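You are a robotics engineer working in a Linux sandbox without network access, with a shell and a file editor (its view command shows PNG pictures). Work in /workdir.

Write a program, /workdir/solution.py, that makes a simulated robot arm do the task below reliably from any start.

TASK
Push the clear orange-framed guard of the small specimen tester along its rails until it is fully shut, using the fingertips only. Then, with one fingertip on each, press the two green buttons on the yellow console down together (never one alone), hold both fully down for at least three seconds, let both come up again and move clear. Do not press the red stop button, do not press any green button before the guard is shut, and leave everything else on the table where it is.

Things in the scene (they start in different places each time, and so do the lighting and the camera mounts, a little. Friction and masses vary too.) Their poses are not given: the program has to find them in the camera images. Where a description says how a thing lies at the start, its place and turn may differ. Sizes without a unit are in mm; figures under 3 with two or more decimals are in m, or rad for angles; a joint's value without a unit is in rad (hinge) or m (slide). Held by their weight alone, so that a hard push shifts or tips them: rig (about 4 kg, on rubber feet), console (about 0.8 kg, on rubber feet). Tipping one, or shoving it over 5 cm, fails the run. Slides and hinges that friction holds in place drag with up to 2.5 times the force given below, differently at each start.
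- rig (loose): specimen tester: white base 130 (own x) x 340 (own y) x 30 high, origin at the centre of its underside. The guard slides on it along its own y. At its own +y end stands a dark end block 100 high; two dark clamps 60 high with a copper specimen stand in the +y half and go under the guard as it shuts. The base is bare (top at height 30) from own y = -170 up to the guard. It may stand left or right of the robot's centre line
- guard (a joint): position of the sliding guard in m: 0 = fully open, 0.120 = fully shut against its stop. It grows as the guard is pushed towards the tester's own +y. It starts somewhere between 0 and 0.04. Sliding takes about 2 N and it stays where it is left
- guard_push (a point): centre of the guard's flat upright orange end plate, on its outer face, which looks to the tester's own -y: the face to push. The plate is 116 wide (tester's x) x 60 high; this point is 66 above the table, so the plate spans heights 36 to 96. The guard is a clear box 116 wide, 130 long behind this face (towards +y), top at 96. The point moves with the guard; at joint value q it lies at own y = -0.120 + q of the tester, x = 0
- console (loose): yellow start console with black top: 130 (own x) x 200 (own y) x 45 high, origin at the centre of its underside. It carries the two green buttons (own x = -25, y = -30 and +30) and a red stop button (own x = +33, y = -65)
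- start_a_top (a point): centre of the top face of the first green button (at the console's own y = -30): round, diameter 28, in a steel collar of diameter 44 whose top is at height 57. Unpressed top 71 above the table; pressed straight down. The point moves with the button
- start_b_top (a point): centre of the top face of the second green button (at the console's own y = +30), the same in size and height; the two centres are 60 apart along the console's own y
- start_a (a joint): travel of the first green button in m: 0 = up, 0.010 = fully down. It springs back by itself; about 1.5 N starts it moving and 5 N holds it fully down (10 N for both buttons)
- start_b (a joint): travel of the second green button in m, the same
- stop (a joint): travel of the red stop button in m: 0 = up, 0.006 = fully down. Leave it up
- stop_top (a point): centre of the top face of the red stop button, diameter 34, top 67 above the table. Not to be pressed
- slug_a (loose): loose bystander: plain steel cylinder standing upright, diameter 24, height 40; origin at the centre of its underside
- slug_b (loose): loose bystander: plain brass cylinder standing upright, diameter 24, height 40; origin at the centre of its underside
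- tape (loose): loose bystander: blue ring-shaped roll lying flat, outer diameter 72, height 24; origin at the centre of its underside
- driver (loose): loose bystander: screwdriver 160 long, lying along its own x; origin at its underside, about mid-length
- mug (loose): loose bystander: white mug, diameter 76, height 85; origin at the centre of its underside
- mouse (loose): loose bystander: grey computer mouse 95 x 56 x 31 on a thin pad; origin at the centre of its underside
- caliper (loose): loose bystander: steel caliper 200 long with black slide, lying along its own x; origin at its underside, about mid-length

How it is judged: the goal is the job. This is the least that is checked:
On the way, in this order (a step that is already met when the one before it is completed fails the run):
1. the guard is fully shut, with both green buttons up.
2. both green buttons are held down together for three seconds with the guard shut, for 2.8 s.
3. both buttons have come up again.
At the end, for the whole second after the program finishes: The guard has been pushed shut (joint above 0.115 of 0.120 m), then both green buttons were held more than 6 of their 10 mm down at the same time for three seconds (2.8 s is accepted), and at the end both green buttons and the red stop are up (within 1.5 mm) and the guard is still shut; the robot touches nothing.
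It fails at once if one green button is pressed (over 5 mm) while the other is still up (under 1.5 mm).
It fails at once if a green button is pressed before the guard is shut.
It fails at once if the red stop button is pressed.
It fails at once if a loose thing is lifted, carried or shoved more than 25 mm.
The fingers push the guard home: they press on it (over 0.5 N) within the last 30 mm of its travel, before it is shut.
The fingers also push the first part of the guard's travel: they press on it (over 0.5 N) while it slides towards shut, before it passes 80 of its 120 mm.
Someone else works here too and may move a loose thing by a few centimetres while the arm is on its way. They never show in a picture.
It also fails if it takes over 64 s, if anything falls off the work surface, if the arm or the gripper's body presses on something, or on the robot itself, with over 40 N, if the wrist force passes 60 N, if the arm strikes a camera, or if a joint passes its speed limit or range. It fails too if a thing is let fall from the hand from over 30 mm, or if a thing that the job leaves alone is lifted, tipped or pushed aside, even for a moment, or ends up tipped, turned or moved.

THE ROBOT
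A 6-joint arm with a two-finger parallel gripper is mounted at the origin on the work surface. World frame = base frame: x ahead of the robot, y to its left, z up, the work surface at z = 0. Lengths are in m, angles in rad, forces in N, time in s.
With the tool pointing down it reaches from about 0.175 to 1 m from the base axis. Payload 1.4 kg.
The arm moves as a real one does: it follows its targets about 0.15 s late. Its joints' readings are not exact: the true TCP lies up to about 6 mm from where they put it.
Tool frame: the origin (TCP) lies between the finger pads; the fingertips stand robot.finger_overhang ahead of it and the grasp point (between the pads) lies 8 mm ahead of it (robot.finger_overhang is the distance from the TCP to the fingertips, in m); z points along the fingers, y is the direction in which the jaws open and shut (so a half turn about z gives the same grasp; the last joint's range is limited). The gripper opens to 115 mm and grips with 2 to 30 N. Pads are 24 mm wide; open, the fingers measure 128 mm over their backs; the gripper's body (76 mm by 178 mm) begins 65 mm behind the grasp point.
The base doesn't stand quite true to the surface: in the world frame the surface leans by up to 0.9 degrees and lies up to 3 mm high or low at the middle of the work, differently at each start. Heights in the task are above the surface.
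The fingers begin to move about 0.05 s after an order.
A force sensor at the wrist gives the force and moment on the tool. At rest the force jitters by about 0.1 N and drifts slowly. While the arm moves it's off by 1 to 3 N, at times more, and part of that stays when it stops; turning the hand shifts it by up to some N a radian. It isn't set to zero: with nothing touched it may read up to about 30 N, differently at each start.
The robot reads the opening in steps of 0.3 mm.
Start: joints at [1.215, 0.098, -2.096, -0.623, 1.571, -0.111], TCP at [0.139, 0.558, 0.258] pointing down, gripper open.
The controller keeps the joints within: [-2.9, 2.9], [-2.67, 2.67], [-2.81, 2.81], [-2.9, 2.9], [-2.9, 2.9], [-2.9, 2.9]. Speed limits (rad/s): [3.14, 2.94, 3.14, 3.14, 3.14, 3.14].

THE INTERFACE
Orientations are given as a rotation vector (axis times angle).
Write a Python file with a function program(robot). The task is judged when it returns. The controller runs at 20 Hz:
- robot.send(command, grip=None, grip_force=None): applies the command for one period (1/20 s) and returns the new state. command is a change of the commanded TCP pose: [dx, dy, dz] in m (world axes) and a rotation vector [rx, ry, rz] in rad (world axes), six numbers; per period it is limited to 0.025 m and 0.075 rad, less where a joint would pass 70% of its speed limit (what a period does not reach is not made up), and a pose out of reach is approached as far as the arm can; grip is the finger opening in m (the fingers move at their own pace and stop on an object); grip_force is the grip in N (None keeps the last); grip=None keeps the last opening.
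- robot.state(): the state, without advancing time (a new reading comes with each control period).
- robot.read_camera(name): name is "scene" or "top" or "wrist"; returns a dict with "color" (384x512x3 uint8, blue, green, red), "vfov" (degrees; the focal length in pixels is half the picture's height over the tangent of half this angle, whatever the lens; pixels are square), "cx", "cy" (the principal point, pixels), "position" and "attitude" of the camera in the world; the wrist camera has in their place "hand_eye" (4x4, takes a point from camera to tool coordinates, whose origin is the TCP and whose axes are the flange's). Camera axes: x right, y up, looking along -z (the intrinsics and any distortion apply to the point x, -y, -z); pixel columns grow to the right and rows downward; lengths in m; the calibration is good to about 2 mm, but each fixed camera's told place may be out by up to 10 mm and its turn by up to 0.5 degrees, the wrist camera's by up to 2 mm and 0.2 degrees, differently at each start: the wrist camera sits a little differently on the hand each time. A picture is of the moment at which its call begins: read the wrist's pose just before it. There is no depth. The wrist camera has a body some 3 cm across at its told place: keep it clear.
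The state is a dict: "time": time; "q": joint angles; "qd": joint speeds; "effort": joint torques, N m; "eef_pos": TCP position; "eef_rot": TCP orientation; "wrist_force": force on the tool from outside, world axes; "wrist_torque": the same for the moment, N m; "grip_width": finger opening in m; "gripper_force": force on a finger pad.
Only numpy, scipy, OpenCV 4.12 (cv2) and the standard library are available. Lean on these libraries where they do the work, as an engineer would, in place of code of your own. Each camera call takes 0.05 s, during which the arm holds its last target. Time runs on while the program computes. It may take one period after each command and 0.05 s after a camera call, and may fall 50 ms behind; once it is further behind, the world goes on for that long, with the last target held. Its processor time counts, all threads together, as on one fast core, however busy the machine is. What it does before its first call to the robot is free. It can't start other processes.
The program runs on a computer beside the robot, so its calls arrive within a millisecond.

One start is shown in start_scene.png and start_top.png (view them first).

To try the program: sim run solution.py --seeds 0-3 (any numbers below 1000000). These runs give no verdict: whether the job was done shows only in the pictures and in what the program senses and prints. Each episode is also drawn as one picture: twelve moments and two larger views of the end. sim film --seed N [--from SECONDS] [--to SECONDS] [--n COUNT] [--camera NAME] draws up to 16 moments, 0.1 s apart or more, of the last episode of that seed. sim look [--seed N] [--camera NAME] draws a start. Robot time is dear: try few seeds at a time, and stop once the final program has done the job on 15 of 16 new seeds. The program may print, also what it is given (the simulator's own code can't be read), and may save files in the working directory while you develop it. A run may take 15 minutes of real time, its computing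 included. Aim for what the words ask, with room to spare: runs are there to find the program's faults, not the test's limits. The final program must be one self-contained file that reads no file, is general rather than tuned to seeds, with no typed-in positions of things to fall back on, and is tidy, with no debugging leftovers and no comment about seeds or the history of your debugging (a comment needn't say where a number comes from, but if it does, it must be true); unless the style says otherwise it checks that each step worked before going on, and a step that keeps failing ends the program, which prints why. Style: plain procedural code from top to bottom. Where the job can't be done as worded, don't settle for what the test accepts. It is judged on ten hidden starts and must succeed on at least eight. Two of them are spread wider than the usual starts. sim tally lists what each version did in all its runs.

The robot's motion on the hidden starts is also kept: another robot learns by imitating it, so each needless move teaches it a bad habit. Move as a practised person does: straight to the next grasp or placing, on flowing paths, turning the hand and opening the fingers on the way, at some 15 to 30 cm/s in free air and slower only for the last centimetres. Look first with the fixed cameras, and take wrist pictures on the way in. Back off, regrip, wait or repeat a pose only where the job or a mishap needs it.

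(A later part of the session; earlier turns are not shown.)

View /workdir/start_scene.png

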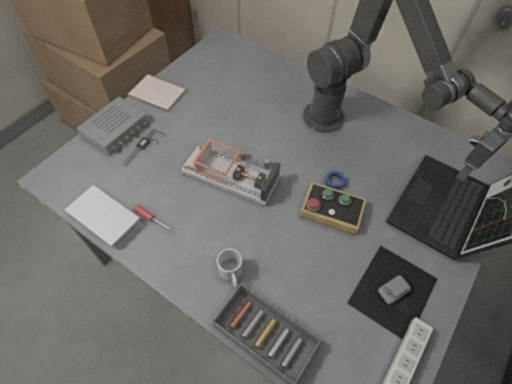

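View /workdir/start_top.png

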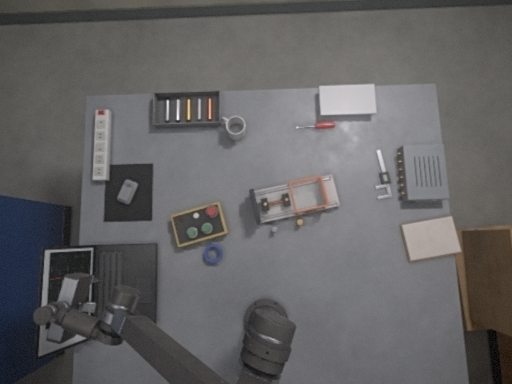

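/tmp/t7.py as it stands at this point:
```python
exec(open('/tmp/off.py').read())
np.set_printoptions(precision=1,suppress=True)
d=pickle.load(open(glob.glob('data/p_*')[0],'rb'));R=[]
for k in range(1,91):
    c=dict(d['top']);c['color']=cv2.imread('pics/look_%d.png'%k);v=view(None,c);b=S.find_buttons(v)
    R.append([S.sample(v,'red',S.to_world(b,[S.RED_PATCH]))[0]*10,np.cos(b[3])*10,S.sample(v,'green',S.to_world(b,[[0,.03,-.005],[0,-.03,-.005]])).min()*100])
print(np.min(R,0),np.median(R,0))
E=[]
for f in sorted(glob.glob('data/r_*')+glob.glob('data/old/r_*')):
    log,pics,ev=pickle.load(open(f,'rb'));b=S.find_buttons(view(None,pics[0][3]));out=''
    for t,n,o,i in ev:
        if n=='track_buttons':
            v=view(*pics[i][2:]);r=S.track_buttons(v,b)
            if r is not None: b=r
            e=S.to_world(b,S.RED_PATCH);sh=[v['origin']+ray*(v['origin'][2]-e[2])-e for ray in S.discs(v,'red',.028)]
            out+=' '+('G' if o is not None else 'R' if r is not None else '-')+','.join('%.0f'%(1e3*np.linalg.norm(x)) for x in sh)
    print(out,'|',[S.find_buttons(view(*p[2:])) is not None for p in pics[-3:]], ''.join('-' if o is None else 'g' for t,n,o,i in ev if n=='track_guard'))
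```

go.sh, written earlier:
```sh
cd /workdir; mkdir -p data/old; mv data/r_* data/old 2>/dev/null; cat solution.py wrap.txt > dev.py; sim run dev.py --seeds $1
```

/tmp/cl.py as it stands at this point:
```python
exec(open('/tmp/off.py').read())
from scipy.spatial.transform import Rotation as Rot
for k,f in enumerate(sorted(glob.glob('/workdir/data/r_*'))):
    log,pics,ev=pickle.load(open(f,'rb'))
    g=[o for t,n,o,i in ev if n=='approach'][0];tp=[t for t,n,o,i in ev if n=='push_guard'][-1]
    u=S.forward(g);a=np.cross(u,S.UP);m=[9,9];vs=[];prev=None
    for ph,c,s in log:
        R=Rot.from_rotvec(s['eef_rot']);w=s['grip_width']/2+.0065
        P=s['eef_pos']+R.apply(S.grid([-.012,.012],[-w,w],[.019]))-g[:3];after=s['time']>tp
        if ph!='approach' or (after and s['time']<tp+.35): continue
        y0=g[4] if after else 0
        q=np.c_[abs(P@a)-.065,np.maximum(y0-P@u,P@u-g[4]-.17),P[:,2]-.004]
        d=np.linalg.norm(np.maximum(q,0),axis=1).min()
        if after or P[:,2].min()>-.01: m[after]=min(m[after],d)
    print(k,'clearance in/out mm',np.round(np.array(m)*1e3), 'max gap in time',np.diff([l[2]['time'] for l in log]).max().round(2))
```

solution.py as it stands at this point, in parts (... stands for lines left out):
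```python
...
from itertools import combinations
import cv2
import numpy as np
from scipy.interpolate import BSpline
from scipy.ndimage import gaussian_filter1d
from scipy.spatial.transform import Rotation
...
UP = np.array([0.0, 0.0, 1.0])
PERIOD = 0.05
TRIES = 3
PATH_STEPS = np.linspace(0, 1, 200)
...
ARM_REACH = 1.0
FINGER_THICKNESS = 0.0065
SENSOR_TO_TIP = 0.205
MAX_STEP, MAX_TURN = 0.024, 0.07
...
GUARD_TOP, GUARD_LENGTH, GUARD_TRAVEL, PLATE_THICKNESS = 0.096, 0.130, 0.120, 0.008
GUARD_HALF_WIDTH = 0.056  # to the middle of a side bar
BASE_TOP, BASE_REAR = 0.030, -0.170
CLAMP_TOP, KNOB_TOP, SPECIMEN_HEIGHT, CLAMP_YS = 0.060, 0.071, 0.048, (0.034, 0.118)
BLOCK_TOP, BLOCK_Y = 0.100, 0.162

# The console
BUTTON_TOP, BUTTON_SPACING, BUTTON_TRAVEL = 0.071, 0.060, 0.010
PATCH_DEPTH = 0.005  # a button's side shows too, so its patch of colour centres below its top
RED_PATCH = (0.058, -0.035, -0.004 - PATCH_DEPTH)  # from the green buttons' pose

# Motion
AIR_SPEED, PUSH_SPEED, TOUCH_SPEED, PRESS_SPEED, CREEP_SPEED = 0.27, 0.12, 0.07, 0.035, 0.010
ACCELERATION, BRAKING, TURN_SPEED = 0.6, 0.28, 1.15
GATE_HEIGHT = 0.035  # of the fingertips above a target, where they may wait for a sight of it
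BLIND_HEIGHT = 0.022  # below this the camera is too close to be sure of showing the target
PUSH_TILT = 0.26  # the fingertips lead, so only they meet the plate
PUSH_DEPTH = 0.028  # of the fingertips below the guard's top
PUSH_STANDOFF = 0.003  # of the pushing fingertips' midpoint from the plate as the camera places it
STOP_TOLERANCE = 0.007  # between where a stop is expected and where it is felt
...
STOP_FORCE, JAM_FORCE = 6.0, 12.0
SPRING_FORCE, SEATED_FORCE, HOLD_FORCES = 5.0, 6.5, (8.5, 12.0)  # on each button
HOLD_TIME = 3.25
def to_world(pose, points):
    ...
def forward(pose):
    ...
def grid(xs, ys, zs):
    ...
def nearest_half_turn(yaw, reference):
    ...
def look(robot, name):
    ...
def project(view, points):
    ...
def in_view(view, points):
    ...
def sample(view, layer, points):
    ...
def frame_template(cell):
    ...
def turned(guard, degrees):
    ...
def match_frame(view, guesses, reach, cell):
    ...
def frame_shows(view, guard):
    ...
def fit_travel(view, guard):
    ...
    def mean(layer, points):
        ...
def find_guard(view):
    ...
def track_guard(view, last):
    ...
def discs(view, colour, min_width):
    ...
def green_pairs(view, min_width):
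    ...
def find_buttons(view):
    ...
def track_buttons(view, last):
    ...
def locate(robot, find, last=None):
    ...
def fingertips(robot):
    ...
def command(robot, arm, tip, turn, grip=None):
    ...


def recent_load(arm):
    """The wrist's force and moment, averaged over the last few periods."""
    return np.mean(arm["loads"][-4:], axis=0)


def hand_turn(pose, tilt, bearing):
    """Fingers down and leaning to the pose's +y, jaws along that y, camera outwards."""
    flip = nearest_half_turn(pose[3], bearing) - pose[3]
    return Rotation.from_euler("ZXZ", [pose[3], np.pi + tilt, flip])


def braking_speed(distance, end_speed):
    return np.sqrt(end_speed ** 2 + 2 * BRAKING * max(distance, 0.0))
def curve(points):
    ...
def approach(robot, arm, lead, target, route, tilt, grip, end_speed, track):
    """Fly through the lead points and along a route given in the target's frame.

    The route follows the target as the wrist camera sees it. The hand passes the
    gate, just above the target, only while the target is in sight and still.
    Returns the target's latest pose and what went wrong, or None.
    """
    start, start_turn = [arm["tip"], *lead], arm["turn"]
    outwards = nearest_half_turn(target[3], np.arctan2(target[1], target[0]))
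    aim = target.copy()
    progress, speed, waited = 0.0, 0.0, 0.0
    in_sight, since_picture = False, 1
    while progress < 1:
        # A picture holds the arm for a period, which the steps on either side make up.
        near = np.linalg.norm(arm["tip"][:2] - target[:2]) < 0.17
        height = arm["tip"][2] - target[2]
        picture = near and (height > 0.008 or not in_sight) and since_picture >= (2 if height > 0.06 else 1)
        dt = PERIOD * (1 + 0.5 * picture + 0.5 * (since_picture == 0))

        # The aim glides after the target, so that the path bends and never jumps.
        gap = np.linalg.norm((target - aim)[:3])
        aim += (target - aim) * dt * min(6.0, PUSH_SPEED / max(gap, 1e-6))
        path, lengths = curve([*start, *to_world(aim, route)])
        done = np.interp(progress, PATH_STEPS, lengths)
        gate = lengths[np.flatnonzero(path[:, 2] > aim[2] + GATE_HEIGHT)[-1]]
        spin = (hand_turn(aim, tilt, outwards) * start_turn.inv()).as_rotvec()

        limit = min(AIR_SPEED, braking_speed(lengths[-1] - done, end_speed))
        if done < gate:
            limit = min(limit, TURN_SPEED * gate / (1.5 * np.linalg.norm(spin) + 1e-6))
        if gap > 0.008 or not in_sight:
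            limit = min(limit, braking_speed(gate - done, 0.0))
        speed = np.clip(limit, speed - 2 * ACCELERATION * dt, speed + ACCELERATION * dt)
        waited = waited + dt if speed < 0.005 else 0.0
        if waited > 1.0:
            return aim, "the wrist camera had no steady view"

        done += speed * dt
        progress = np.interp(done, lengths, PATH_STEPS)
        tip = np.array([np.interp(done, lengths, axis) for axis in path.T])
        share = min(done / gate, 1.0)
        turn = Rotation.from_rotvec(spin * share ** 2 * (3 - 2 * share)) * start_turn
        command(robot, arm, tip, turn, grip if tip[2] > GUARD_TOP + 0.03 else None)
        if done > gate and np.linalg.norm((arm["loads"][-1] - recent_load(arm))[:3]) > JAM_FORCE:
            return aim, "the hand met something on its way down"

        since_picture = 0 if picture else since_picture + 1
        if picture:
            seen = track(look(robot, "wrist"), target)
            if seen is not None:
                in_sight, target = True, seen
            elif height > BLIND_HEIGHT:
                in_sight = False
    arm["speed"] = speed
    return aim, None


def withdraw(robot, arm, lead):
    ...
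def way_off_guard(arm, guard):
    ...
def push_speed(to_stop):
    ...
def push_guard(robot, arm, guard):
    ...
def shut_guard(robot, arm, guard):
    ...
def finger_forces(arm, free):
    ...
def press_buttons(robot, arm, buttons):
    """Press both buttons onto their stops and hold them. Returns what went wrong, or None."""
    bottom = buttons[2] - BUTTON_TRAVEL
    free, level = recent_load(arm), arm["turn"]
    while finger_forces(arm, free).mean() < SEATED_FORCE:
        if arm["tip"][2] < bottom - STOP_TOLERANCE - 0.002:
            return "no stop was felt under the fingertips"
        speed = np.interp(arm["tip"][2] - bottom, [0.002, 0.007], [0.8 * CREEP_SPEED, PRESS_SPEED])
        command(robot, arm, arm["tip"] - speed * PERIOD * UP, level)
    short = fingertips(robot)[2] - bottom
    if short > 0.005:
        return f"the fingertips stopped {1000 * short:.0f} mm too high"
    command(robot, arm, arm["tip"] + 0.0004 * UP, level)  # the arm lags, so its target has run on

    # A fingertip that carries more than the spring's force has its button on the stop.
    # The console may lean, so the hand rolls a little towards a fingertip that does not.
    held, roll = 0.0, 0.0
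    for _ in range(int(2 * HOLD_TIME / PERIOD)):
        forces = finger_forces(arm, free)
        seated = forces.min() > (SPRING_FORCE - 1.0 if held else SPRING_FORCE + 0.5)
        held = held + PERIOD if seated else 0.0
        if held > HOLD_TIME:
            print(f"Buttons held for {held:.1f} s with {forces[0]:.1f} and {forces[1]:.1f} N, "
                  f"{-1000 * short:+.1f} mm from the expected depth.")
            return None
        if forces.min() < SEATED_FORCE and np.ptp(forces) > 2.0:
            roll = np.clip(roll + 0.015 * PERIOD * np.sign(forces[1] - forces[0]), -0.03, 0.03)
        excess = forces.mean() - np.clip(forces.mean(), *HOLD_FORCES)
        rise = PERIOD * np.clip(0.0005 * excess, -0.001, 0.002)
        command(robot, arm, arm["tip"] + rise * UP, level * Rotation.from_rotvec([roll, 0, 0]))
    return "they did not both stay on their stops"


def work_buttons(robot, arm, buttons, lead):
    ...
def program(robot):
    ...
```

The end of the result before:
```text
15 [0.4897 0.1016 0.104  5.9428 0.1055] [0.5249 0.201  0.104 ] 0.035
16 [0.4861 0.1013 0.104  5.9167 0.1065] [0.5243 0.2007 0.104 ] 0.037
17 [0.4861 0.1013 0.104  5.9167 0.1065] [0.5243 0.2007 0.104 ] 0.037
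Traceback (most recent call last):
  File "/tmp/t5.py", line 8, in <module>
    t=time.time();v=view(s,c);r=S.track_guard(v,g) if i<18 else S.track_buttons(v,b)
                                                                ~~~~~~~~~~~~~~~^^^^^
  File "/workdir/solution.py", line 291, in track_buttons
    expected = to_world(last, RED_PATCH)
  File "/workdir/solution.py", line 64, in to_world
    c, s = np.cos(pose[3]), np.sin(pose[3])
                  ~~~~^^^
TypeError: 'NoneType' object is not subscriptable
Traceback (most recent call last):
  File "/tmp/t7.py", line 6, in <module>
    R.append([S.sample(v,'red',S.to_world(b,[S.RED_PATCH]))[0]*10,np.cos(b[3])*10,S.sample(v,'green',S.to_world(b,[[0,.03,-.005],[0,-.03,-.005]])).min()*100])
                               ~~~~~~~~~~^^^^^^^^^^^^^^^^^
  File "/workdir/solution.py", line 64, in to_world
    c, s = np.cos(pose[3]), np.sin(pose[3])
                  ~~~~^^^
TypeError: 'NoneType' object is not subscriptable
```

```bash
cd /workdir; sed -i 's/RED_PATCH = (0.058, -0.035,/RED_PATCH = (0.058, -0.065,/' solution.py; python3 /tmp/t5.py | tail -2;python3 /tmp/t7.py
```

```text
17 [0.4861 0.1013 0.104  5.9167 0.1065] [0.5243 0.2007 0.104 ] 0.037
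[0.298  0.0377 0.079  0.7314] [0.6589 0.1734 0.12   1.    ]
[ 3.5  7.  14.9] [ 6.4  9.7 22.4]
 - G G0 G1 G1 G0 G0 G1 G1 | [True, False, True] --ggg
 - G G0 G0 G0 G0 | [True, False, True] -gggg
 G1 G1 G0 G0 G0 G1 | [True, False, True] --gggg
 - G G1 G1 G1 G0 | [True, False, True] ggggg
 -6 G0 G1 G1 G1 G2 G1 | [True, False, True] -gggg
 - G G0 G0 G0 G1 G0 | [True, False, True] -gggg
 G1 G1 G0 G1 G1 G1 | [True, False, True] -gggg
 -6 -6 G0 G1 G1 G0 | [True, False, True] -gggg
 - - G0 G1 G1 G1 G1 | [True, False, True] -gggg
 - G G0 G0 G0 G0 | [True, False, True] --ggg
 G2 G1 G1 G1 G1 G0 | [True, False, True] -gggg
 G1 G1 G0 G1 G1 G1 | [True, False, True] -gggg
 - - G2 G1 G1 G1 G1 | [True, False, True] --ggg
 -93 -93 G1 G2 G1 G1 G2 G3 G1 | [True, False, True] --ggggg
 G1 -1 G0 G1 G0 G1 G0 G1 G1 G0 | [True, False, True] --ggggg
 - - R0 G1 R0 -0 -0 -0 -0 -0 -0 -0 -0 -0 -0 -0 G1 G0 G1 G0 G1 G1 G1 | [True, False, True] -ggggg
 - - G G0 G1 G1 G1 G1 G1 G1 G0 | [True, False, True] ---ggggg
 - G G0 G1 G1 G1 G1 G1 G2 G1 | [True, False, True] -ggggg
```

```bash
cd /workdir; mv data/r_* data/old; cat solution.py wrap.txt jump.txt > dev.py; sim run dev.py --seeds 14,18,19,20,21 | grep -v drawn; sed -i 's/tp+.35/tp+.3/; s/        if after or P/        if after and "-v" in sys.argv and s["time"]<tp+1.0: print(round(s["time"]-tp,2),((P@u).max()-y0).round(4),P[:,2].min().round(4),round(s["grip_width"],3))\n        if after or P/' /tmp/cl.py; python3 /tmp/cl.py -v
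```

```text
seed 14: ran (15.92 s, 0.07 s of it while the program computed)
  peaks (forces smoothed over 0.04 s; joint_speed as a share of its limit): {'wrist_N': 20.77, 'joint_speed': 0.27}
  printed:
    jump 0 2.33 [-40.  -2.  -0.] -6 0.15
    Guard shut: stop felt +0.5 mm from where it was expected.
    jump 1 7.72 [-40.   2.  -0.] 3 0.1
    Buttons held for 3.3 s with 8.1 and 10.7 N, -2.0 mm from the expected depth.
    Done: both buttons are up again and the hand is clear.
seed 18: ran (21.3 s)
  peaks (forces smoothed over 0.04 s; joint_speed as a share of its limit): {'wrist_N': 34.06, 'joint_speed': 0.3}
  printed:
    jump 0 4.4 [-14.  37.  -0.] 6 0.075
    Guard, try 1: no stop was felt at the end of its travel.
    Guard shut: stop felt +0.1 mm from where it was expected.
    jump 1 13.35 [-35. -19.  -0.] -3 0.075
    Buttons held for 3.3 s with 10.2 and 12.8 N, +1.4 mm from the expected depth.
    Done: both buttons are up again and the hand is clear.
seed 19: ran (16.8 s)
  peaks (forces smoothed over 0.04 s; joint_speed as a share of its limit): {'wrist_N': 27.52, 'joint_speed': 0.28}
  printed:
    jump 0 4.0 [-37.  16.  -0.] 4 0.1
    Guard shut: stop felt -0.6 mm from where it was expected.
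    jump 1 9.1 [ 30. -26.  -0.] 1 0.15
    Buttons held for 3.3 s with 10.3 and 13.6 N, -2.4 mm from the expected depth.
    Done: both buttons are up again and the hand is clear.
seed 20: ran (17.97 s, 0.07 s of it while the program computed)
  peaks (forces smoothed over 0.04 s; joint_speed as a share of its limit): {'wrist_N': 26.04, 'joint_speed': 0.25}
  printed:
    jump 0 3.87 [-14. -37.  -0.] 6 0.15
    Guard shut: stop felt -0.0 mm from where it was expected.
    jump 1 9.22 [39.  7. -0.] -2 0.1
    Buttons held for 3.3 s with 7.9 and 9.3 N, +1.5 mm from the expected depth.
    Done: both buttons are up again and the hand is clear.
seed 21: ran (16.2 s)
  peaks (forces smoothed over 0.04 s; joint_speed as a share of its limit): {'wrist_N': 23.11, 'joint_speed': 0.27}
  printed:
    jump 0 2.9 [-28. -28.  -0.] 0 0.1
    Guard shut: stop felt +0.4 mm from where it was expected.
    jump 1 7.55 [39. -9. -0.] -1 0.15
    Buttons held for 3.3 s with 7.3 and 9.8 N, -1.3 mm from the expected depth.
    Done: both buttons are up again and the hand is clear.
5 run
0.3 -0.0034 -0.0264 0.001
0.35 -0.0067 -0.0215 0.001
0.4 -0.0094 -0.0143 0.001
0.45 -0.0113 -0.005 0.001
0.5 -0.0111 0.0054 0.004
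0.55 -0.0094 0.0168 0.01
0.6 -0.0079 0.0291 0.018
0.65 -0.0085 0.0413 0.025
0.7 -0.0118 0.0519 0.033
0.75 -0.0177 0.0597 0.041
0.8 -0.0257 0.0648 0.049
0.85 -0.0365 0.0683 0.052
0.9 -0.0488 0.0707 0.053
0.95 -0.0616 0.0725 0.053
0 clearance in/out mm [35.  3.] max gap in time 0.1
0.3 -0.0021 -0.0257 0.001
0.35 -0.0054 -0.021 0.001
0.4 -0.0085 -0.0138 0.001
0.45 -0.0109 -0.0045 0.001
0.5 -0.0108 0.006 0.004
0.55 -0.0086 0.0177 0.01
0.6 -0.0047 0.0302 0.018
0.65 0.0022 0.0423 0.025
0.7 0.0129 0.0527 0.033
0.75 0.0272 0.06 0.041
0.8 0.0435 0.0642 0.049
0.85 0.0589 0.067 0.052
0.9 0.0733 0.0692 0.053
0.95 0.0873 0.0709 0.053
1 clearance in/out mm [36.  2.] max gap in time 0.1
0.3 -0.0027 -0.0266 0.001
0.35 -0.0061 -0.0214 0.001
0.4 -0.009 -0.0139 0.001
0.45 -0.0113 -0.0045 0.001
0.5 -0.0112 0.0061 0.004
0.55 -0.0091 0.0177 0.01
0.6 -0.0051 0.0302 0.018
0.65 0.0018 0.0425 0.025
0.7 0.0125 0.0532 0.033
0.75 0.0264 0.0609 0.041
0.8 0.042 0.0657 0.049
0.85 0.0569 0.0686 0.052
0.9 0.0709 0.0708 0.053
0.95 0.0845 0.0726 0.053
2 clearance in/out mm [35.  3.] max gap in time 0.1
0.3 0.0321 -0.0239 0.001
0.35 0.0288 -0.0187 0.001
0.4 0.0259 -0.0111 0.001
0.45 0.0237 -0.0017 0.001
0.5 0.0238 0.0089 0.004
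0.55 0.0259 0.0206 0.01
0.6 0.0297 0.0331 0.018
0.65 0.0362 0.0455 0.025
0.7 0.046 0.0562 0.033
0.75 0.0588 0.0639 0.041
0.8 0.0729 0.0687 0.049
0.85 0.0863 0.0716 0.052
0.9 0.0987 0.0736 0.053
0.95 0.1108 0.0754 0.053
3 clearance in/out mm [0. 0.] max gap in time 0.1
0.3 -0.0042 -0.0262 0.001
0.35 -0.0078 -0.0215 0.001
0.4 -0.0105 -0.0144 0.001
0.45 -0.0125 -0.0052 0.001
0.5 -0.0122 0.0054 0.004
0.55 -0.0104 0.0169 0.01
0.6 -0.0085 0.0293 0.018
0.65 -0.0084 0.0419 0.025
0.7 -0.0108 0.0533 0.033
0.75 -0.016 0.0622 0.041
0.8 -0.0238 0.068 0.049
0.85 -0.0347 0.0719 0.052
0.9 -0.0474 0.0744 0.053
0.95 -0.0606 0.0761 0.053
4 clearance in/out mm [34.  4.] max gap in time 0.1
```

```bash
cd /workdir; python3 - <<'E'
s=open('solution.py').read()
a=s.index('    free, level = recent_load(arm)');b=s.index('        held = held + PERIOD')
s=s[:a]+'''    free, level = recent_load(arm), arm["turn"]
    felt = [np.zeros(2)]
    while felt[-1].mean() < SEATED_FORCE:
        if arm["tip"][2] < bottom - STOP_TOLERANCE - 0.002:
            return "no stop was felt under the fingertips"
        # Slow down near the stops, by sight or by the springs' force, whichever says so first.
        speed = min(np.interp(arm["tip"][2] - bottom, [0.002, 0.007], [SEAT_SPEED, PRESS_SPEED]),
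                    np.interp(felt[-1].mean(), [2.5, 4.2], [PRESS_SPEED, SEAT_SPEED]))
        command(robot, arm, arm["tip"] - speed * PERIOD * UP, level)
        felt.append(finger_forces(arm, free))
    short = fingertips(robot)[2] - bottom
    if short > STOP_TOLERANCE:
        return f"the fingertips stopped {1000 * short:.0f} mm too high"
    command(robot, arm, arm["tip"] + 0.0004 * UP, level)  # the arm lags, so its target has run on

    # On the springs both fingertips carried alike, so any difference there is the sensor's.
    on_springs = np.median(felt[-8:], axis=0)
    bias = on_springs - on_springs.mean()

    # A fingertip that carries more than the spring's force has its button on the stop.
    # The console may lean, so the hand rolls a little towards a fingertip that does not.
    held, roll = 0.0, 0.0
    for _ in range(int(2 * HOLD_TIME / PERIOD)):
        forces = finger_forces(arm, free) - bias
        seated = forces.min() > (SPRING_FORCE - 0.5 if held else SPRING_FORCE + 1.0)
'''+s[b:]
s=s.replace("roll + 0.015 * PERIOD * np.sign(forces[1] - forces[0]), -0.03, 0.03)","roll + ROLL_SPEED * PERIOD * np.sign(forces[1] - forces[0]), -MAX_ROLL, MAX_ROLL)")
s=s.replace("""AIR_SPEED, PUSH_SPEED, TOUCH_SPEED, PRESS_SPEED, CREEP_SPEED = 0.27, 0.12, 0.07, 0.035, 0.010
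""","""AIR_SPEED, PUSH_SPEED, TOUCH_SPEED, CREEP_SPEED = 0.27, 0.12, 0.07, 0.010
PRESS_SPEED, SEAT_SPEED, ROLL_SPEED, MAX_ROLL = 0.035, 0.008, 0.017, 0.04
""")
s=s.replace('''def hand_turn(pose, tilt, bearing):
    """Fingers down and leaning to the pose's +y, jaws along that y, camera outwards."""
    flip = nearest_half_turn(pose[3], bearing) - pose[3]''','''def hand_turn(pose, tilt, heading):
    """Fingers down and leaning to the pose's +y, jaws along that y, camera towards the heading."""
    flip = nearest_half_turn(pose[3], heading) - pose[3]''')
s=s.replace("    outwards = nearest_half_turn(target[3], np.arctan2(target[1], target[0]))","    heading = nearest_half_turn(target[3], 0.0)  # camera ahead keeps the last joint in range")
s=s.replace("hand_turn(aim, tilt, outwards)","hand_turn(aim, tilt, heading)")
open('solution.py','w').write(s)
E
cat solution.py; awk 'length>115' solution.py
```

```bash
cd /workdir; bash go.sh 77,88,21,73 | grep -v drawn; python3 /tmp/an.py h; python3 /tmp/an.py l 0 | awk '$2!="press"{printf "%s:%s:%s ",$1,substr($2,1,1),gensub(/.* v([0-9]+) .*/,"\\1",1)}' 2>/dev/null || python3 /tmp/an.py l 0 | grep -v press | grep -o ' v[0-9]*' | tr -d '\n'
```

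```text
"""Push the tester's guard shut, then hold both green start buttons down together.

The fixed cameras find the tester and the console, the wrist camera follows each
of them on the way in, and the wrist force tells when the guard and the buttons
have reached their stops. Lengths are in m, angles in rad, forces in N.

A pose is an array that begins with x, y, z, yaw. The guard's pose lies at the
middle of its end plate's top outer edge and has the travel left as a fifth
number. The buttons' pose lies midway between their two top faces.
"""
from itertools import combinations

import cv2
import numpy as np
from scipy.interpolate import BSpline
from scipy.ndimage import gaussian_filter1d
from scipy.spatial.transform import Rotation

cv2.setNumThreads(1)

UP = np.array([0.0, 0.0, 1.0])
PERIOD = 0.05
TRIES = 3
PATH_STEPS = np.linspace(0, 1, 200)

# The robot
ARM_REACH = 1.0
FINGER_THICKNESS = 0.0065
SENSOR_TO_TIP = 0.205
MAX_STEP, MAX_TURN = 0.024, 0.07

# The tester, along its own y and above the table
GUARD_TOP, GUARD_LENGTH, GUARD_TRAVEL, PLATE_THICKNESS = 0.096, 0.130, 0.120, 0.008
GUARD_HALF_WIDTH = 0.056  # to the middle of a side bar
BASE_TOP, BASE_REAR = 0.030, -0.170
CLAMP_TOP, KNOB_TOP, SPECIMEN_HEIGHT, CLAMP_YS = 0.060, 0.071, 0.048, (0.034, 0.118)
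BLOCK_TOP, BLOCK_Y = 0.100, 0.162

# The console
BUTTON_TOP, BUTTON_SPACING, BUTTON_TRAVEL = 0.071, 0.060, 0.010
PATCH_DEPTH = 0.005  # a button's side shows too, so its patch of colour centres below its top
RED_PATCH = (0.058, -0.065, -0.004 - PATCH_DEPTH)  # from the green buttons' pose

# Motion
AIR_SPEED, PUSH_SPEED, TOUCH_SPEED, CREEP_SPEED = 0.27, 0.12, 0.07, 0.010
PRESS_SPEED, SEAT_SPEED, ROLL_SPEED, MAX_ROLL = 0.035, 0.008, 0.017, 0.04
ACCELERATION, BRAKING, TURN_SPEED = 0.6, 0.28, 1.15
GATE_HEIGHT = 0.035  # of the fingertips above a target, where they may wait for a sight of it
BLIND_HEIGHT = 0.022  # below this the camera is too close to be sure of showing the target
PUSH_TILT = 0.26  # the fingertips lead, so only they meet the plate
PUSH_DEPTH = 0.028  # of the fingertips below the guard's top
PUSH_STANDOFF = 0.003  # of the pushing fingertips' midpoint from the plate as the camera places it
STOP_TOLERANCE = 0.007  # between where a stop is expected and where it is felt

# Contact
STOP_FORCE, JAM_FORCE = 6.0, 12.0
SPRING_FORCE, SEATED_FORCE, HOLD_FORCES = 5.0, 6.5, (8.5, 12.0)  # on each button
HOLD_TIME = 3.25


# ---------------------------------------------------------------- geometry

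def to_world(pose, points):
    """Carry points from the frame of a pose into the world."""
    c, s = np.cos(pose[3]), np.sin(pose[3])
    return np.asarray(points) @ np.array([[c, s, 0], [-s, c, 0], [0, 0, 1]]) + pose[:3]


def forward(pose):
    """The world direction of a pose's own +y."""
    return np.array([-np.sin(pose[3]), np.cos(pose[3]), 0.0])


def grid(xs, ys, zs):
    return np.stack(np.meshgrid(xs, ys, zs, indexing="ij"), -1).reshape(-1, 3)


def nearest_half_turn(yaw, reference):
    """The yaw, give or take half turns, that lies closest to the reference."""
    return yaw - np.pi * np.round((yaw - reference) / np.pi)


# ---------------------------------------------------------------- pictures

def look(robot, name):
    """Take a picture and return its colour layers with the camera's geometry."""
    state = robot.state()
    shot = robot.read_camera(name)
    if name == "wrist":
        tool = Rotation.from_rotvec(state["eef_rot"]).as_matrix()
        axes = tool @ shot["hand_eye"][:3, :3]
        origin = state["eef_pos"] + tool @ shot["hand_eye"][:3, 3]
    else:
        axes = Rotation.from_rotvec(shot["attitude"]).as_matrix()
        origin = np.asarray(shot["position"])
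    focal = shot["color"].shape[0] / 2 / np.tan(np.radians(shot["vfov"]) / 2)
    lens = np.array([[focal, 0, shot["cx"]], [0, focal, shot["cy"]], [0, 0, 1]])
    b, g, r = cv2.split(shot["color"].astype(np.float32))
    grey = (r + g + b) / 3 + 10
    return {
        "origin": origin,
        "matrix": lens @ np.diag([1, -1, -1]) @ axes.T,
        "grey": grey,
        "orange": np.clip(np.minimum(r - g, 3 * (g - b) + 10) / grey / 0.4, 0, 1),
        "brass": (np.minimum(r, g) - b) / grey,
        "green": cv2.blur((g - np.maximum(r, b)) / grey, (3, 3)),
        "red": cv2.blur((r - g - 2 * abs(g - b)) / grey, (3, 3)),
    }


def project(view, points):
    rays = (points - view["origin"]) @ view["matrix"].T
    return rays[..., :2] / rays[..., 2:]


def in_view(view, points):
    pixels = project(view, points)
    return bool(np.all((pixels > 0) & (pixels < np.array(view["grey"].shape[::-1]) - 1)))


def sample(view, layer, points):
    """A colour layer's values at world points, zero outside the picture."""
    pixels = project(view, points).astype(np.float32).reshape(len(points), -1, 2)
    return cv2.remap(view[layer], pixels, None, cv2.INTER_LINEAR).reshape(points.shape[:-1])


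# ---------------------------------------------------------------- finding the tester

def frame_template(cell):
    """The guard from above: positive on its orange frame, negative beside it.

    Returns the template (rows along own y) and the own x, y of its first cell.
    Nothing counts behind the plate, where its face may show.
    """
    band = 0.004 + 7 * cell
    half = int((GUARD_HALF_WIDTH + band) / cell)
    xs, ys = cell * np.arange(-half, half + 1), np.arange(0.0, GUARD_LENGTH + band, cell)
    x, y = np.meshgrid(xs, ys)
    outside = np.maximum.reduce([abs(x) - GUARD_HALF_WIDTH, y - GUARD_LENGTH, PLATE_THICKNESS / 2 - y])
    bars = np.clip((0.0035 - abs(outside)) / cell + 0.5, 0, 1)
    beside = (abs(outside) < band) * (y > PLATE_THICKNESS / 2) * (1 - bars)
    return (bars / bars.sum() - beside / beside.sum()).astype(np.float32), np.array([xs[0], ys[0]])


def turned(guard, degrees):
    """The guard's pose turned about the middle of its top by each of these angles."""
    poses = np.tile(guard, (len(degrees), 1))
    for pose, turn in zip(poses, np.radians(degrees)):
        pose[3] += turn
        pose[:3] += (forward(guard) - forward(pose)) * GUARD_LENGTH / 2
    return poses


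def match_frame(view, guesses, reach, cell):
    """Slide each guess sideways over the orange and return the pose that fits best."""
    template, first = frame_template(cell)
    margin = int(reach / cell)
    size = (template.shape[1] + 2 * margin, template.shape[0] + 2 * margin)
    best_score, best = -np.inf, None
    for pose in np.array(guesses):
        corner = to_world(pose, [*(first - margin * cell), 0])
        across, along = to_world(pose, [[cell, 0, 0], [0, cell, 0]]) - pose[:3]
        homography = view["matrix"] @ np.column_stack([across, along, corner - view["origin"]])
        flat = cv2.warpPerspective(view["orange"], homography, size,
                                   flags=cv2.INTER_LINEAR | cv2.WARP_INVERSE_MAP)
        _, score, _, (column, row) = cv2.minMaxLoc(cv2.matchTemplate(flat, template, cv2.TM_CCORR))
        if score > best_score:
            pose[:3] += (column - margin) * across + (row - margin) * along
            best_score, best = score, pose
    return best


def frame_shows(view, guard):
    """Whether the plate's top and two more of the frame's bars show at this pose."""
    w, back, front = GUARD_HALF_WIDTH, PLATE_THICKNESS / 2, GUARD_LENGTH
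    corners = np.array([[-w, back, 0], [w, back, 0], [w, front, 0], [-w, front, 0]])
    bars = np.linspace(corners, np.roll(corners, -1, axis=0), 15)
    window = grid([-0.035, -0.02, 0.02, 0.035], [0.05, 0.07, 0.09, 0.11], [0])
    clear = np.median(sample(view, "orange", to_world(guard, window)))
    shows = np.median(sample(view, "orange", to_world(guard, bars)), axis=0) > clear + 0.2
    return shows[0] and shows.sum() >= 3


def fit_travel(view, guard):
    """How well clamps, specimen and end block fit ahead of the guard, and the travel left."""
    lefts = np.arange(-0.004, GUARD_TRAVEL + 0.005, 0.001)

    def mean(layer, points):
        own = points - GUARD_TOP * UP + lefts[:, None, None] * [0, 1, 0]
        return sample(view, layer, to_world(guard, own)).mean(axis=1)

    clamp_ys = np.add.outer(CLAMP_YS, [-0.009, 0, 0.009]).ravel()
    clamps = mean("grey", grid([-0.017, 0.017], clamp_ys, [CLAMP_TOP]))
    block = mean("grey", grid(np.linspace(-0.05, 0.05, 7), BLOCK_Y + np.array([-0.005, 0, 0.005]), [BLOCK_TOP]))
    base = mean("grey", grid([-0.03, -0.015, 0.015, 0.03], [-0.16, -0.01, 0.0, 0.07, 0.08], [BASE_TOP]))
    knobs = grid([0], CLAMP_YS, [KNOB_TOP])
    light, dark = base + mean("grey", knobs), clamps + np.maximum(block, clamps)
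    specimen_ys = np.linspace(CLAMP_YS[0] + 0.02, CLAMP_YS[1] - 0.02, 5)
    copper = (mean("orange", grid([0], specimen_ys, [SPECIMEN_HEIGHT]))
              - mean("orange", grid([-0.022, 0.022], specimen_ys, [SPECIMEN_HEIGHT])))
    score = (light - dark) / (light + dark + 1) + mean("brass", knobs) + 0.3 * copper
    return score.max(), lefts[score.argmax()]


def find_guard(view):
    """Search the space in front of the arm for the guard. Returns its pose or None."""
    centre = np.array([ARM_REACH / 2, 0, GUARD_TOP, 0, 0])
    rough = match_frame(view, turned(centre, np.arange(0, 90, 7.5)), 0.55 * ARM_REACH, 0.004)
    best_score, best = 0.2, None
    for quarter in (0, 90, 180, 270):
        frame = match_frame(view, turned(rough, quarter + np.arange(-8, 9, 2)), 0.016, 0.002)
        for guard in turned(frame, np.arange(-4.5, 5, 1.5)):
            score, guard[4] = fit_travel(view, guard)
            if score > best_score and frame_shows(view, guard):
                best_score, best = score, guard
    return best


def track_guard(view, last):
    """The guard's pose from a wrist picture, or None."""
    guard = match_frame(view, turned(last, np.arange(-20, 21, 5)), 0.08, 0.004)
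    guard = match_frame(view, turned(guard, [-3, -1.5, 0, 1.5, 3]), 0.008, 0.0015)
    heights = GUARD_TOP + np.arange(-0.012, 0.0121, 0.004)
    guard = match_frame(view, [np.r_[guard[:2], z, guard[3:]] for z in heights], 0.012, 0.0015)
    guard = match_frame(view, turned(guard, [-2, -1, 0, 1, 2]), 0.005, 0.0015)
    if not frame_shows(view, guard):
        return None
    # The white base's rear edge gives the travel left more exactly.
    shifts = np.arange(-0.014, 0.014, 0.0005)
    strip = grid(np.linspace(-0.038, 0.038, 20), BASE_REAR + last[4] + shifts, [BASE_TOP - GUARD_TOP])
    strip = to_world(guard, strip).reshape(-1, len(shifts), 3)
    if in_view(view, strip):
        slope = gaussian_filter1d(np.log(sample(view, "grey", strip)), 2, order=1)
        rise = np.median(slope, axis=0)
        if rise.max() > 0.02:
            guard[4] += shifts[rise.argmax()]
    return guard


# ---------------------------------------------------------------- finding the buttons

def discs(view, colour, min_width):
    """Rays of unit drop to the button-sized patches of a colour, strongest first."""
    layer = view[colour]
    mask = (layer > 0.06) & (layer > 0.5 * cv2.dilate(layer, np.ones((15, 15))))
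    inverse = np.linalg.inv(view["matrix"])
    height = view["origin"][2] - BUTTON_TOP
    found = []
    for contour in cv2.findContours(mask.astype(np.uint8), cv2.RETR_EXTERNAL, cv2.CHAIN_APPROX_SIMPLE)[0]:
        hull = cv2.convexHull(contour)[:, 0]
        moments = cv2.moments(hull)
        if moments["m00"] < 8 or cv2.contourArea(contour) < 0.7 * moments["m00"]:
            continue
        centre = np.array([moments["m10"], moments["m01"]]) / moments["m00"]
        pixels = np.vstack([centre, hull])
        rays = np.column_stack([pixels, np.ones(len(pixels))]) @ inverse.T
        rays /= -rays[:, 2:]
        sides = cv2.minAreaRect((height * rays[1:, :2]).astype(np.float32))[1]
        whole = hull.min() > 0 and np.all(hull.max(axis=0) < np.array(layer.shape[::-1]) - 1)
        if whole and min(sides) > min_width and max(sides) < 0.05:
            found.append((layer[round(centre[1]), round(centre[0])], rays[0]))
    return [ray for _, ray in sorted(found, key=lambda disc: -disc[0])]


def green_pairs(view, min_width):
    """Poses of pairs of green discs, give or take a half turn. Their spacing gives their height."""
    for a, b in combinations(discs(view, "green", min_width), 2):
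        drop = BUTTON_SPACING / np.linalg.norm(a - b)
        middle = view["origin"] + drop * (a + b) / 2 + PATCH_DEPTH * UP
        yield np.r_[middle, np.arctan2(a[0] - b[0], b[1] - a[1])]


def find_buttons(view):
    """Search a picture for two green buttons with the red one beside them. Returns their pose or None."""
    for pose in green_pairs(view, 0.012):
        scale = (view["origin"][2] - BUTTON_TOP) / (view["origin"][2] - pose[2])
        pose[:3] = view["origin"] + scale * (pose[:3] - view["origin"])
        for _ in range(2):
            pose[3] += np.pi
            if abs(scale - 1) < 0.15 and sample(view, "red", to_world(pose, [RED_PATCH]))[0] > 0.2:
                return pose
    return None


def track_buttons(view, last):
    """The buttons' pose from a wrist picture, or None."""
    for pose in green_pairs(view, 0.024):
        if abs(pose[2] - BUTTON_TOP) < 0.02 and np.linalg.norm(pose[:2] - last[:2]) < 0.12:
            pose[3] = nearest_half_turn(pose[3], last[3])
            return pose
    # Should the console move so that the fingers hide the green buttons, the red one shows where to.
    expected = to_world(last, RED_PATCH)
    for ray in discs(view, "red", 0.028):
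        shift = view["origin"] + ray * (view["origin"][2] - expected[2]) - expected
        if 0.012 < np.linalg.norm(shift) < 0.09:
            return last + np.r_[shift, 0]
    return None


def locate(robot, find, last=None):
    """Try one camera after another until the thing is found, near its last pose if it has one."""
    for name in ("top", "scene", "wrist"):
        pose = find(look(robot, name))
        if pose is not None and (last is None or np.linalg.norm(pose[:2] - last[:2]) < 0.2):
            return pose
    return None


# ---------------------------------------------------------------- moving

def fingertips(robot):
    """The measured point midway between the fingertips."""
    state = robot.state()
    return state["eef_pos"] + Rotation.from_rotvec(state["eef_rot"]).apply(robot.finger_overhang * UP)


def command(robot, arm, tip, turn, grip=None):
    """Send the fingertips towards a pose for one period, and keep account in arm."""
    spin = (turn * arm["turn"].inv()).as_rotvec()
    spin *= MAX_TURN / max(np.linalg.norm(spin), MAX_TURN)
    turn = Rotation.from_rotvec(spin) * arm["turn"]
    swing = robot.finger_overhang * (turn.apply(UP) - arm["turn"].apply(UP))
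    step = tip - arm["tip"] - swing
    step *= MAX_STEP / max(np.linalg.norm(step), MAX_STEP)
    state = robot.send(np.r_[step, spin], grip=grip)
    arm["tip"], arm["turn"] = arm["tip"] + step + swing, turn
    arm["loads"].append(np.r_[state["wrist_force"], state["wrist_torque"]])


def recent_load(arm):
    """The wrist's force and moment, averaged over the last few periods."""
    return np.mean(arm["loads"][-4:], axis=0)


def hand_turn(pose, tilt, heading):
    """Fingers down and leaning to the pose's +y, jaws along that y, camera towards the heading."""
    flip = nearest_half_turn(pose[3], heading) - pose[3]
    return Rotation.from_euler("ZXZ", [pose[3], np.pi + tilt, flip])


def braking_speed(distance, end_speed):
    return np.sqrt(end_speed ** 2 + 2 * BRAKING * max(distance, 0.0))


def curve(points):
    """A smooth path shaped by control points, and the length along it at each sample."""
    degree = min(3, len(points) - 1)
    knots = np.r_[np.zeros(degree), np.linspace(0, 1, len(points) - degree + 1), np.ones(degree)]
    path = BSpline(knots, np.array(points), degree)(PATH_STEPS)
    return path, np.r_[0, np.cumsum(np.linalg.norm(np.diff(path, axis=0), axis=1))]


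def approach(robot, arm, lead, target, route, tilt, grip, end_speed, track):
    """Fly through the lead points and along a route given in the target's frame.

    The route follows the target as the wrist camera sees it. The hand passes the
    gate, just above the target, only while the target is in sight and still.
    Returns the target's latest pose and what went wrong, or None.
    """
    start, start_turn = [arm["tip"], *lead], arm["turn"]
    heading = nearest_half_turn(target[3], 0.0)  # camera ahead keeps the last joint in range
    aim = target.copy()
    progress, speed, waited = 0.0, 0.0, 0.0
    in_sight, since_picture = False, 1
    while progress < 1:
        # A picture holds the arm for a period, which the steps on either side make up.
        near = np.linalg.norm(arm["tip"][:2] - target[:2]) < 0.17
        height = arm["tip"][2] - target[2]
        picture = near and (height > 0.008 or not in_sight) and since_picture >= (2 if height > 0.06 else 1)
        dt = PERIOD * (1 + 0.5 * picture + 0.5 * (since_picture == 0))

        # The aim glides after the target, so that the path bends and never jumps.
        gap = np.linalg.norm((target - aim)[:3])
        aim += (target - aim) * dt * min(6.0, PUSH_SPEED / max(gap, 1e-6))
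        path, lengths = curve([*start, *to_world(aim, route)])
        done = np.interp(progress, PATH_STEPS, lengths)
        gate = lengths[np.flatnonzero(path[:, 2] > aim[2] + GATE_HEIGHT)[-1]]
        spin = (hand_turn(aim, tilt, heading) * start_turn.inv()).as_rotvec()

        limit = min(AIR_SPEED, braking_speed(lengths[-1] - done, end_speed))
        if done < gate:
            limit = min(limit, TURN_SPEED * gate / (1.5 * np.linalg.norm(spin) + 1e-6))
        if gap > 0.008 or not in_sight:
            limit = min(limit, braking_speed(gate - done, 0.0))
        speed = np.clip(limit, speed - 2 * ACCELERATION * dt, speed + ACCELERATION * dt)
        waited = waited + dt if speed < 0.005 else 0.0
        if waited > 1.0:
            return aim, "the wrist camera had no steady view"

        done += speed * dt
        progress = np.interp(done, lengths, PATH_STEPS)
        tip = np.array([np.interp(done, lengths, axis) for axis in path.T])
        share = min(done / gate, 1.0)
        turn = Rotation.from_rotvec(spin * share ** 2 * (3 - 2 * share)) * start_turn
        command(robot, arm, tip, turn, grip if tip[2] > GUARD_TOP + 0.03 else None)
        if done > gate and np.linalg.norm((arm["loads"][-1] - recent_load(arm))[:3]) > JAM_FORCE:
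            return aim, "the hand met something on its way down"

        since_picture = 0 if picture else since_picture + 1
        if picture:
            seen = track(look(robot, "wrist"), target)
            if seen is not None:
                in_sight, target = True, seen
            elif height > BLIND_HEIGHT:
                in_sight = False
    arm["speed"] = speed
    return aim, None


def withdraw(robot, arm, lead):
    """Move through the lead points and come to rest at the last."""
    path, lengths = curve([arm["tip"], *lead])
    done, speed = 0.0, 0.0
    while done < lengths[-1]:
        speed = min(AIR_SPEED, speed + ACCELERATION * PERIOD, braking_speed(lengths[-1] - done, CREEP_SPEED))
        done += speed * PERIOD
        command(robot, arm, np.array([np.interp(done, lengths, axis) for axis in path.T]), arm["turn"])


# ---------------------------------------------------------------- the guard

def way_off_guard(arm, guard):
    """Lead points that take the fingertips back from the plate and up."""
    clear = arm["tip"] - 0.02 * forward(guard)
    top = np.r_[clear[:2], guard[2] + 0.085]
    return [arm["tip"] - 0.015 * forward(guard), (clear + top) / 2, top]


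def push_speed(to_stop):
    return min(PUSH_SPEED, braking_speed(to_stop - STOP_TOLERANCE, CREEP_SPEED))


def push_guard(robot, arm, guard):
    """Push until the guard is felt to stop. Returns what went wrong, or None."""
    ahead = forward(guard)
    stop = guard[:3] @ ahead + guard[4] - PUSH_STANDOFF
    free, speed, drags = recent_load(arm), arm["speed"], []
    while arm["tip"] @ ahead < stop + STOP_TOLERANCE + 0.003:
        speed = min(speed + ACCELERATION * PERIOD, push_speed(stop - arm["tip"] @ ahead))
        command(robot, arm, arm["tip"] + speed * PERIOD * ahead, arm["turn"])
        drags.append((free - arm["loads"][-1])[:3] @ ahead)
        short = stop - fingertips(robot) @ ahead
        at_stop = short < STOP_TOLERANCE
        if drags[-1] > (np.median(drags[-12:]) + STOP_FORCE if at_stop else JAM_FORCE):
            lead = (arm["tip"] - fingertips(robot)) @ ahead
            command(robot, arm, arm["tip"] - lead * ahead, arm["turn"])
            if not at_stop:
                return f"it stuck {1000 * short:.0f} mm short of its stop"
            print(f"Guard shut: stop felt {-1000 * short:+.1f} mm from where it was expected.")
            return None
    return "no stop was felt at the end of its travel"


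def shut_guard(robot, arm, guard):
    """Come down behind the plate and push it home. Returns the guard's pose, or None."""
    route = [[0, -0.025, 0.115], [0, -0.048, 0.04], [0, -0.045, -PUSH_DEPTH], [0, -0.016, -PUSH_DEPTH]]
    for attempt in range(TRIES):
        found = locate(robot, find_guard, guard) if attempt else guard
        if found is None:
            fault = "no camera shows it"
            continue
        end_speed = min(TOUCH_SPEED, push_speed(found[4]))
        guard, fault = approach(robot, arm, [], found, route, PUSH_TILT, 0.0, end_speed, track_guard)
        fault = fault or push_guard(robot, arm, guard)
        if fault is None:
            return guard
        print(f"Guard, try {attempt + 1}: {fault}.")
        withdraw(robot, arm, way_off_guard(arm, guard))
    print(f"Giving up: the guard could not be shut, as {fault}.")
    return None


# ---------------------------------------------------------------- the buttons

def finger_forces(arm, free):
    """The upward force on the fingertips at the hand's +y and at its -y."""
    load = arm["loads"][-1] - free
    moment = load[3:] - np.cross(arm["turn"].apply(SENSOR_TO_TIP * UP), load[:3])
    difference = -moment @ arm["turn"].apply([1, 0, 0]) / BUTTON_SPACING
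    return load[2] / 2 + np.array([difference, -difference])


def press_buttons(robot, arm, buttons):
    """Press both buttons onto their stops and hold them. Returns what went wrong, or None."""
    bottom = buttons[2] - BUTTON_TRAVEL
    free, level = recent_load(arm), arm["turn"]
    felt = [np.zeros(2)]
    while felt[-1].mean() < SEATED_FORCE:
        if arm["tip"][2] < bottom - STOP_TOLERANCE - 0.002:
            return "no stop was felt under the fingertips"
        # Slow down near the stops, by sight or by the springs' force, whichever says so first.
        speed = min(np.interp(arm["tip"][2] - bottom, [0.002, 0.007], [SEAT_SPEED, PRESS_SPEED]),
                    np.interp(felt[-1].mean(), [2.5, 4.2], [PRESS_SPEED, SEAT_SPEED]))
        command(robot, arm, arm["tip"] - speed * PERIOD * UP, level)
        felt.append(finger_forces(arm, free))
    short = fingertips(robot)[2] - bottom
    if short > STOP_TOLERANCE:
        return f"the fingertips stopped {1000 * short:.0f} mm too high"
    command(robot, arm, arm["tip"] + 0.0004 * UP, level)  # the arm lags, so its target has run on

    # On the springs both fingertips carried alike, so any difference there is the sensor's.
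    on_springs = np.median(felt[-8:], axis=0)
    bias = on_springs - on_springs.mean()

    # A fingertip that carries more than the spring's force has its button on the stop.
    # The console may lean, so the hand rolls a little towards a fingertip that does not.
    held, roll = 0.0, 0.0
    for _ in range(int(2 * HOLD_TIME / PERIOD)):
        forces = finger_forces(arm, free) - bias
        seated = forces.min() > (SPRING_FORCE - 0.5 if held else SPRING_FORCE + 1.0)
        held = held + PERIOD if seated else 0.0
        if held > HOLD_TIME:
            print(f"Buttons held for {held:.1f} s with {forces[0]:.1f} and {forces[1]:.1f} N, "
                  f"{-1000 * short:+.1f} mm from the expected depth.")
            return None
        if forces.min() < SEATED_FORCE and np.ptp(forces) > 2.0:
            roll = np.clip(roll + ROLL_SPEED * PERIOD * np.sign(forces[1] - forces[0]), -MAX_ROLL, MAX_ROLL)
        excess = forces.mean() - np.clip(forces.mean(), *HOLD_FORCES)
        rise = PERIOD * np.clip(0.0005 * excess, -0.001, 0.002)
        command(robot, arm, arm["tip"] + rise * UP, level * Rotation.from_rotvec([roll, 0, 0]))
    return "they did not both stay on their stops"


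def work_buttons(robot, arm, buttons, lead):
    """Press, hold and release the buttons. Returns their pose, or None."""
    route = [[0, 0, 0.12], [0, 0, 0.06], [0, 0, 0.005]]
    opening = BUTTON_SPACING - FINGER_THICKNESS
    for attempt in range(TRIES):
        found, lead = (locate(robot, find_buttons, buttons), []) if attempt else (buttons, lead)
        if found is None:
            fault = "no camera shows them"
            continue
        buttons, fault = approach(robot, arm, lead, found, route, 0.0, opening, PRESS_SPEED, track_buttons)
        if abs(robot.state()["grip_width"] - opening) > 0.003:
            fault = "the fingers did not open to their spacing"
        fault = fault or press_buttons(robot, arm, buttons)
        withdraw(robot, arm, [np.r_[arm["tip"][:2], buttons[2] + 0.11]])
        if fault is None:
            return buttons
        print(f"Buttons, try {attempt + 1}: {fault}.")
    print(f"Giving up: the buttons could not be held down, as {fault}.")
    return None


# ---------------------------------------------------------------- the job

def program(robot):
    view = look(robot, "top")
    guard, buttons = find_guard(view), find_buttons(view)
    for _ in range(TRIES):
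        guard = locate(robot, find_guard) if guard is None else guard
        buttons = locate(robot, find_buttons) if buttons is None else buttons
    if guard is None or buttons is None:
        print(f"Giving up: no camera shows the {'guard' if guard is None else 'green buttons'}.")
        return

    arm = {"tip": fingertips(robot), "turn": Rotation.from_rotvec(robot.state()["eef_rot"]),
           "speed": 0.0, "loads": []}
    guard = shut_guard(robot, arm, guard)
    if guard is None:
        return

    buttons = work_buttons(robot, arm, buttons, way_off_guard(arm, guard))
    if buttons is None:
        return

    for _ in range(TRIES):
        released = track_buttons(look(robot, "wrist"), buttons)
        if released is not None and released[2] > buttons[2] - 0.003:
            print("Done: both buttons are up again and the hand is clear.")
            return
    print("The hand is clear, but the buttons were not seen to come up again.")
```

```text
seed 77: ran (16.7 s)
  peaks (forces smoothed over 0.04 s; joint_speed as a share of its limit): {'wrist_N': 22.52, 'joint_speed': 0.34}
  printed:
    Guard shut: stop felt +0.4 mm from where it was expected.
    Buttons held for 3.3 s with 8.1 and 11.0 N, +0.8 mm from the expected depth.
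    Done: both buttons are up again and the hand is clear.
seed 88: ran (15.3 s)
  peaks (forces smoothed over 0.04 s; joint_speed as a share of its limit): {'wrist_N': 23.54, 'joint_speed': 0.31}
  printed:
    Guard shut: stop felt -0.7 mm from where it was expected.
    Buttons held for 3.3 s with 9.6 and 11.6 N, +0.8 mm from the expected depth.
    Done: both buttons are up again and the hand is clear.
seed 21: ran (15.7 s)
  peaks (forces smoothed over 0.04 s; joint_speed as a share of its limit): {'wrist_N': 20.89, 'joint_speed': 0.27}
  printed:
    Guard shut: stop felt +0.6 mm from where it was expected.
    Buttons held for 3.3 s with 6.9 and 10.4 N, -0.7 mm from the expected depth.
    Done: both buttons are up again and the hand is clear.
seed 73: ran (15.85 s)
  peaks (forces smoothed over 0.04 s; joint_speed as a share of its limit): {'wrist_N': 19.85, 'joint_speed': 0.33}
  printed:
    Guard shut: stop felt -0.1 mm from where it was expected.
    Buttons held for 3.3 s with 10.0 and 7.1 N, -0.6 mm from the expected depth.
    Done: both buttons are up again and the hand is clear.
4 run
===== 0
2.9/1.0 2.4/4.3 3.3/4.7 3.2/5.2 3.4/5.6 3.5/5.8 |8.0/5.2 11.4/5.0 14.4/4.4 14.7/4.3 14.0/4.8 14.2/4.7 15.7/2.8 14.4/3.6 12.8/4.2 11.4/4.5 10.6/4.2 9.7/4.1 8.4/4.5 8.0/4.3 8.5/4.1 10.2/4.4 5.9/11.4 6.8/10.4 6.3/11.0 6.4/10.9 6.7/10.7 6.5/10.9 6.0/11.2 7.0/10.3 6.5/10.7 6.4/10.8 6.9/10.5 roll mrad -11.4 n 18 106 z 70.5 70.1
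===== 1
3.3/4.1 5.1/3.4 5.2/4.0 5.2/4.7 4.6/5.3 5.2/5.0 |5.7/13.1 5.5/14.5 5.1/17.5 5.3/16.9 5.4/16.6 5.8/15.7 6.1/15.1 5.8/15.1 5.7/14.7 5.7/14.3 7.2/12.9 7.7/12.7 8.6/12.3 9.0/12.2 9.7/11.6 10.3/11.1 10.0/11.2 10.0/11.1 10.1/11.2 10.2/11.1 10.2/11.1 10.3/11.0 9.9/11.5 10.4/11.0 9.7/11.6 roll mrad 6.0 n 24 100 z 62.2 62.0
===== 2
2.9/3.6 3.2/4.8 4.8/3.7 3.1/6.1 3.2/6.5 3.8/7.6 |4.5/11.7 4.2/13.2 5.4/13.6 4.9/13.1 4.5/13.3 4.7/12.8 4.4/12.7 4.8/11.7 5.0/10.9 5.9/9.7 6.5/8.8 7.7/8.2 8.2/8.3 8.3/8.4 8.3/8.3 8.2/8.9 8.6/8.5 8.5/8.8 8.9/8.1 8.6/8.6 9.2/8.0 8.5/8.6 8.7/8.5 roll mrad 6.8 n 20 88 z 66.5 66.4
===== 3
2.9/3.4 2.9/4.2 2.4/5.8 4.4/4.3 4.3/5.1 3.9/5.5 |11.7/5.5 12.6/5.1 12.8/5.7 12.8/5.6 12.5/5.9 12.1/6.1 13.0/5.2 12.9/5.2 13.7/4.5 13.0/4.9 12.1/6.0 9.9/8.3 9.6/8.9 8.5/10.3 8.8/10.2 8.1/11.0 8.0/11.1 7.9/11.2 8.2/11.0 8.4/10.8 8.2/10.9 7.9/11.3 7.8/11.3 8.1/10.9 7.9/11.3 roll mrad -6.4 n 22 99 z 60.7 60.6
=====:0:===== 0 0.10:a:0 0.15:a:0 0.20:a:11 0.25:a:36 0.30:a:68 0.35:a:103 0.40:a:134 0.45:a:164 0.50:a:192 0.55:a:219 0.60:a:242 0.65:a:256 0.70:a:263 0.75:a:265 0.80:a:264 0.85:a:264 0.90:a:264 0.95:a:264 1.00:a:264 1.05:a:264 1.10:a:264 1.15:a:264 1.20:a:264 1.25:a:264 1.30:a:264 1.35:a:264 1.40:a:263 1.45:a:264 1.50:a:264 1.55:a:263 1.60:a:264 1.65:a:264 1.70:a:264 1.75:a:264 1.80:a:264 1.85:a:264 1.90:a:263 1.95:a:264 2.00:a:263 2.05:a:264 2.10:a:264 2.15:a:264 2.20:a:263 2.25:a:262 2.35:a:277 2.40:a:231 2.45:a:252 2.55:a:283 2.60:a:236 2.65:a:252 2.75:a:268 2.80:a:220 2.85:a:241 2.95:a:282 3.00:a:240 3.10:a:236 3.15:a:237 3.25:a:217 3.30:a:204 3.35:a:168 3.40:a:159 3.45:a:151 3.50:a:132 3.55:a:113 3.60:p:97 3.65:p:84 3.70:p:91 3.75:p:107 3.80:p:114 3.85:p:119 3.90:p:125 3.95:p:126 4.00:p:123 4.05:p:122 4.10:p:121 4.15:p:119 4.20:p:119 4.25:p:119 4.30:p:119 4.35:p:118 4.40:p:112 4.45:p:101 4.50:p:86 4.55:p:70 4.60:p:53 4.65:p:37 4.70:p:22 4.75:p:12 4.80:p:8 4.85:p:8 4.90:p:10 4.95:p:11 5.00:p:11 5.05:p:12 5.10:p:12 5.15:p:11 5.20:p:11 5.25:p:11 5.30:p:11 5.35:p:10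 5.40:p:10 5.45:p:4 5.50:p:3 5.55:p:2 5.60:a:0 5.65:a:1 5.70:a:7 5.75:a:26 5.80:a:62 5.85:a:90 5.90:a:119 5.95:a:152 6.00:a:188 6.05:a:221 6.10:a:247 6.15:a:267 6.20:a:278 6.25:a:278 6.30:a:269 6.35:a:266 6.40:a:269 6.45:a:272 6.50:a:272 6.55:a:271 6.60:a:271 6.65:a:270 6.70:a:270 6.75:a:270 6.80:a:270 6.90:a:282 6.95:a:236 7.00:a:261 7.10:a:288 7.15:a:239 7.20:a:259 7.30:a:266 7.35:a:216 7.40:a:233 7.50:a:235 7.55:a:193 7.65:a:189 7.70:a:185 7.80:a:153 7.85:a:132 7.95:a:103 13.30:w:0 13.35:w:0 13.40:w:6 13.45:w:27 13.50:w:56 13.55:w:86 13.60:w:107 13.65:w:138 13.70:w:178 13.75:w:207 13.80:w:219 13.85:w:213 13.90:w:196 13.95:w:174 14.00:w:153 14.05:w:135 14.10:w:119 14.15:w:104 14.20:w:89 14.25:w:75
```

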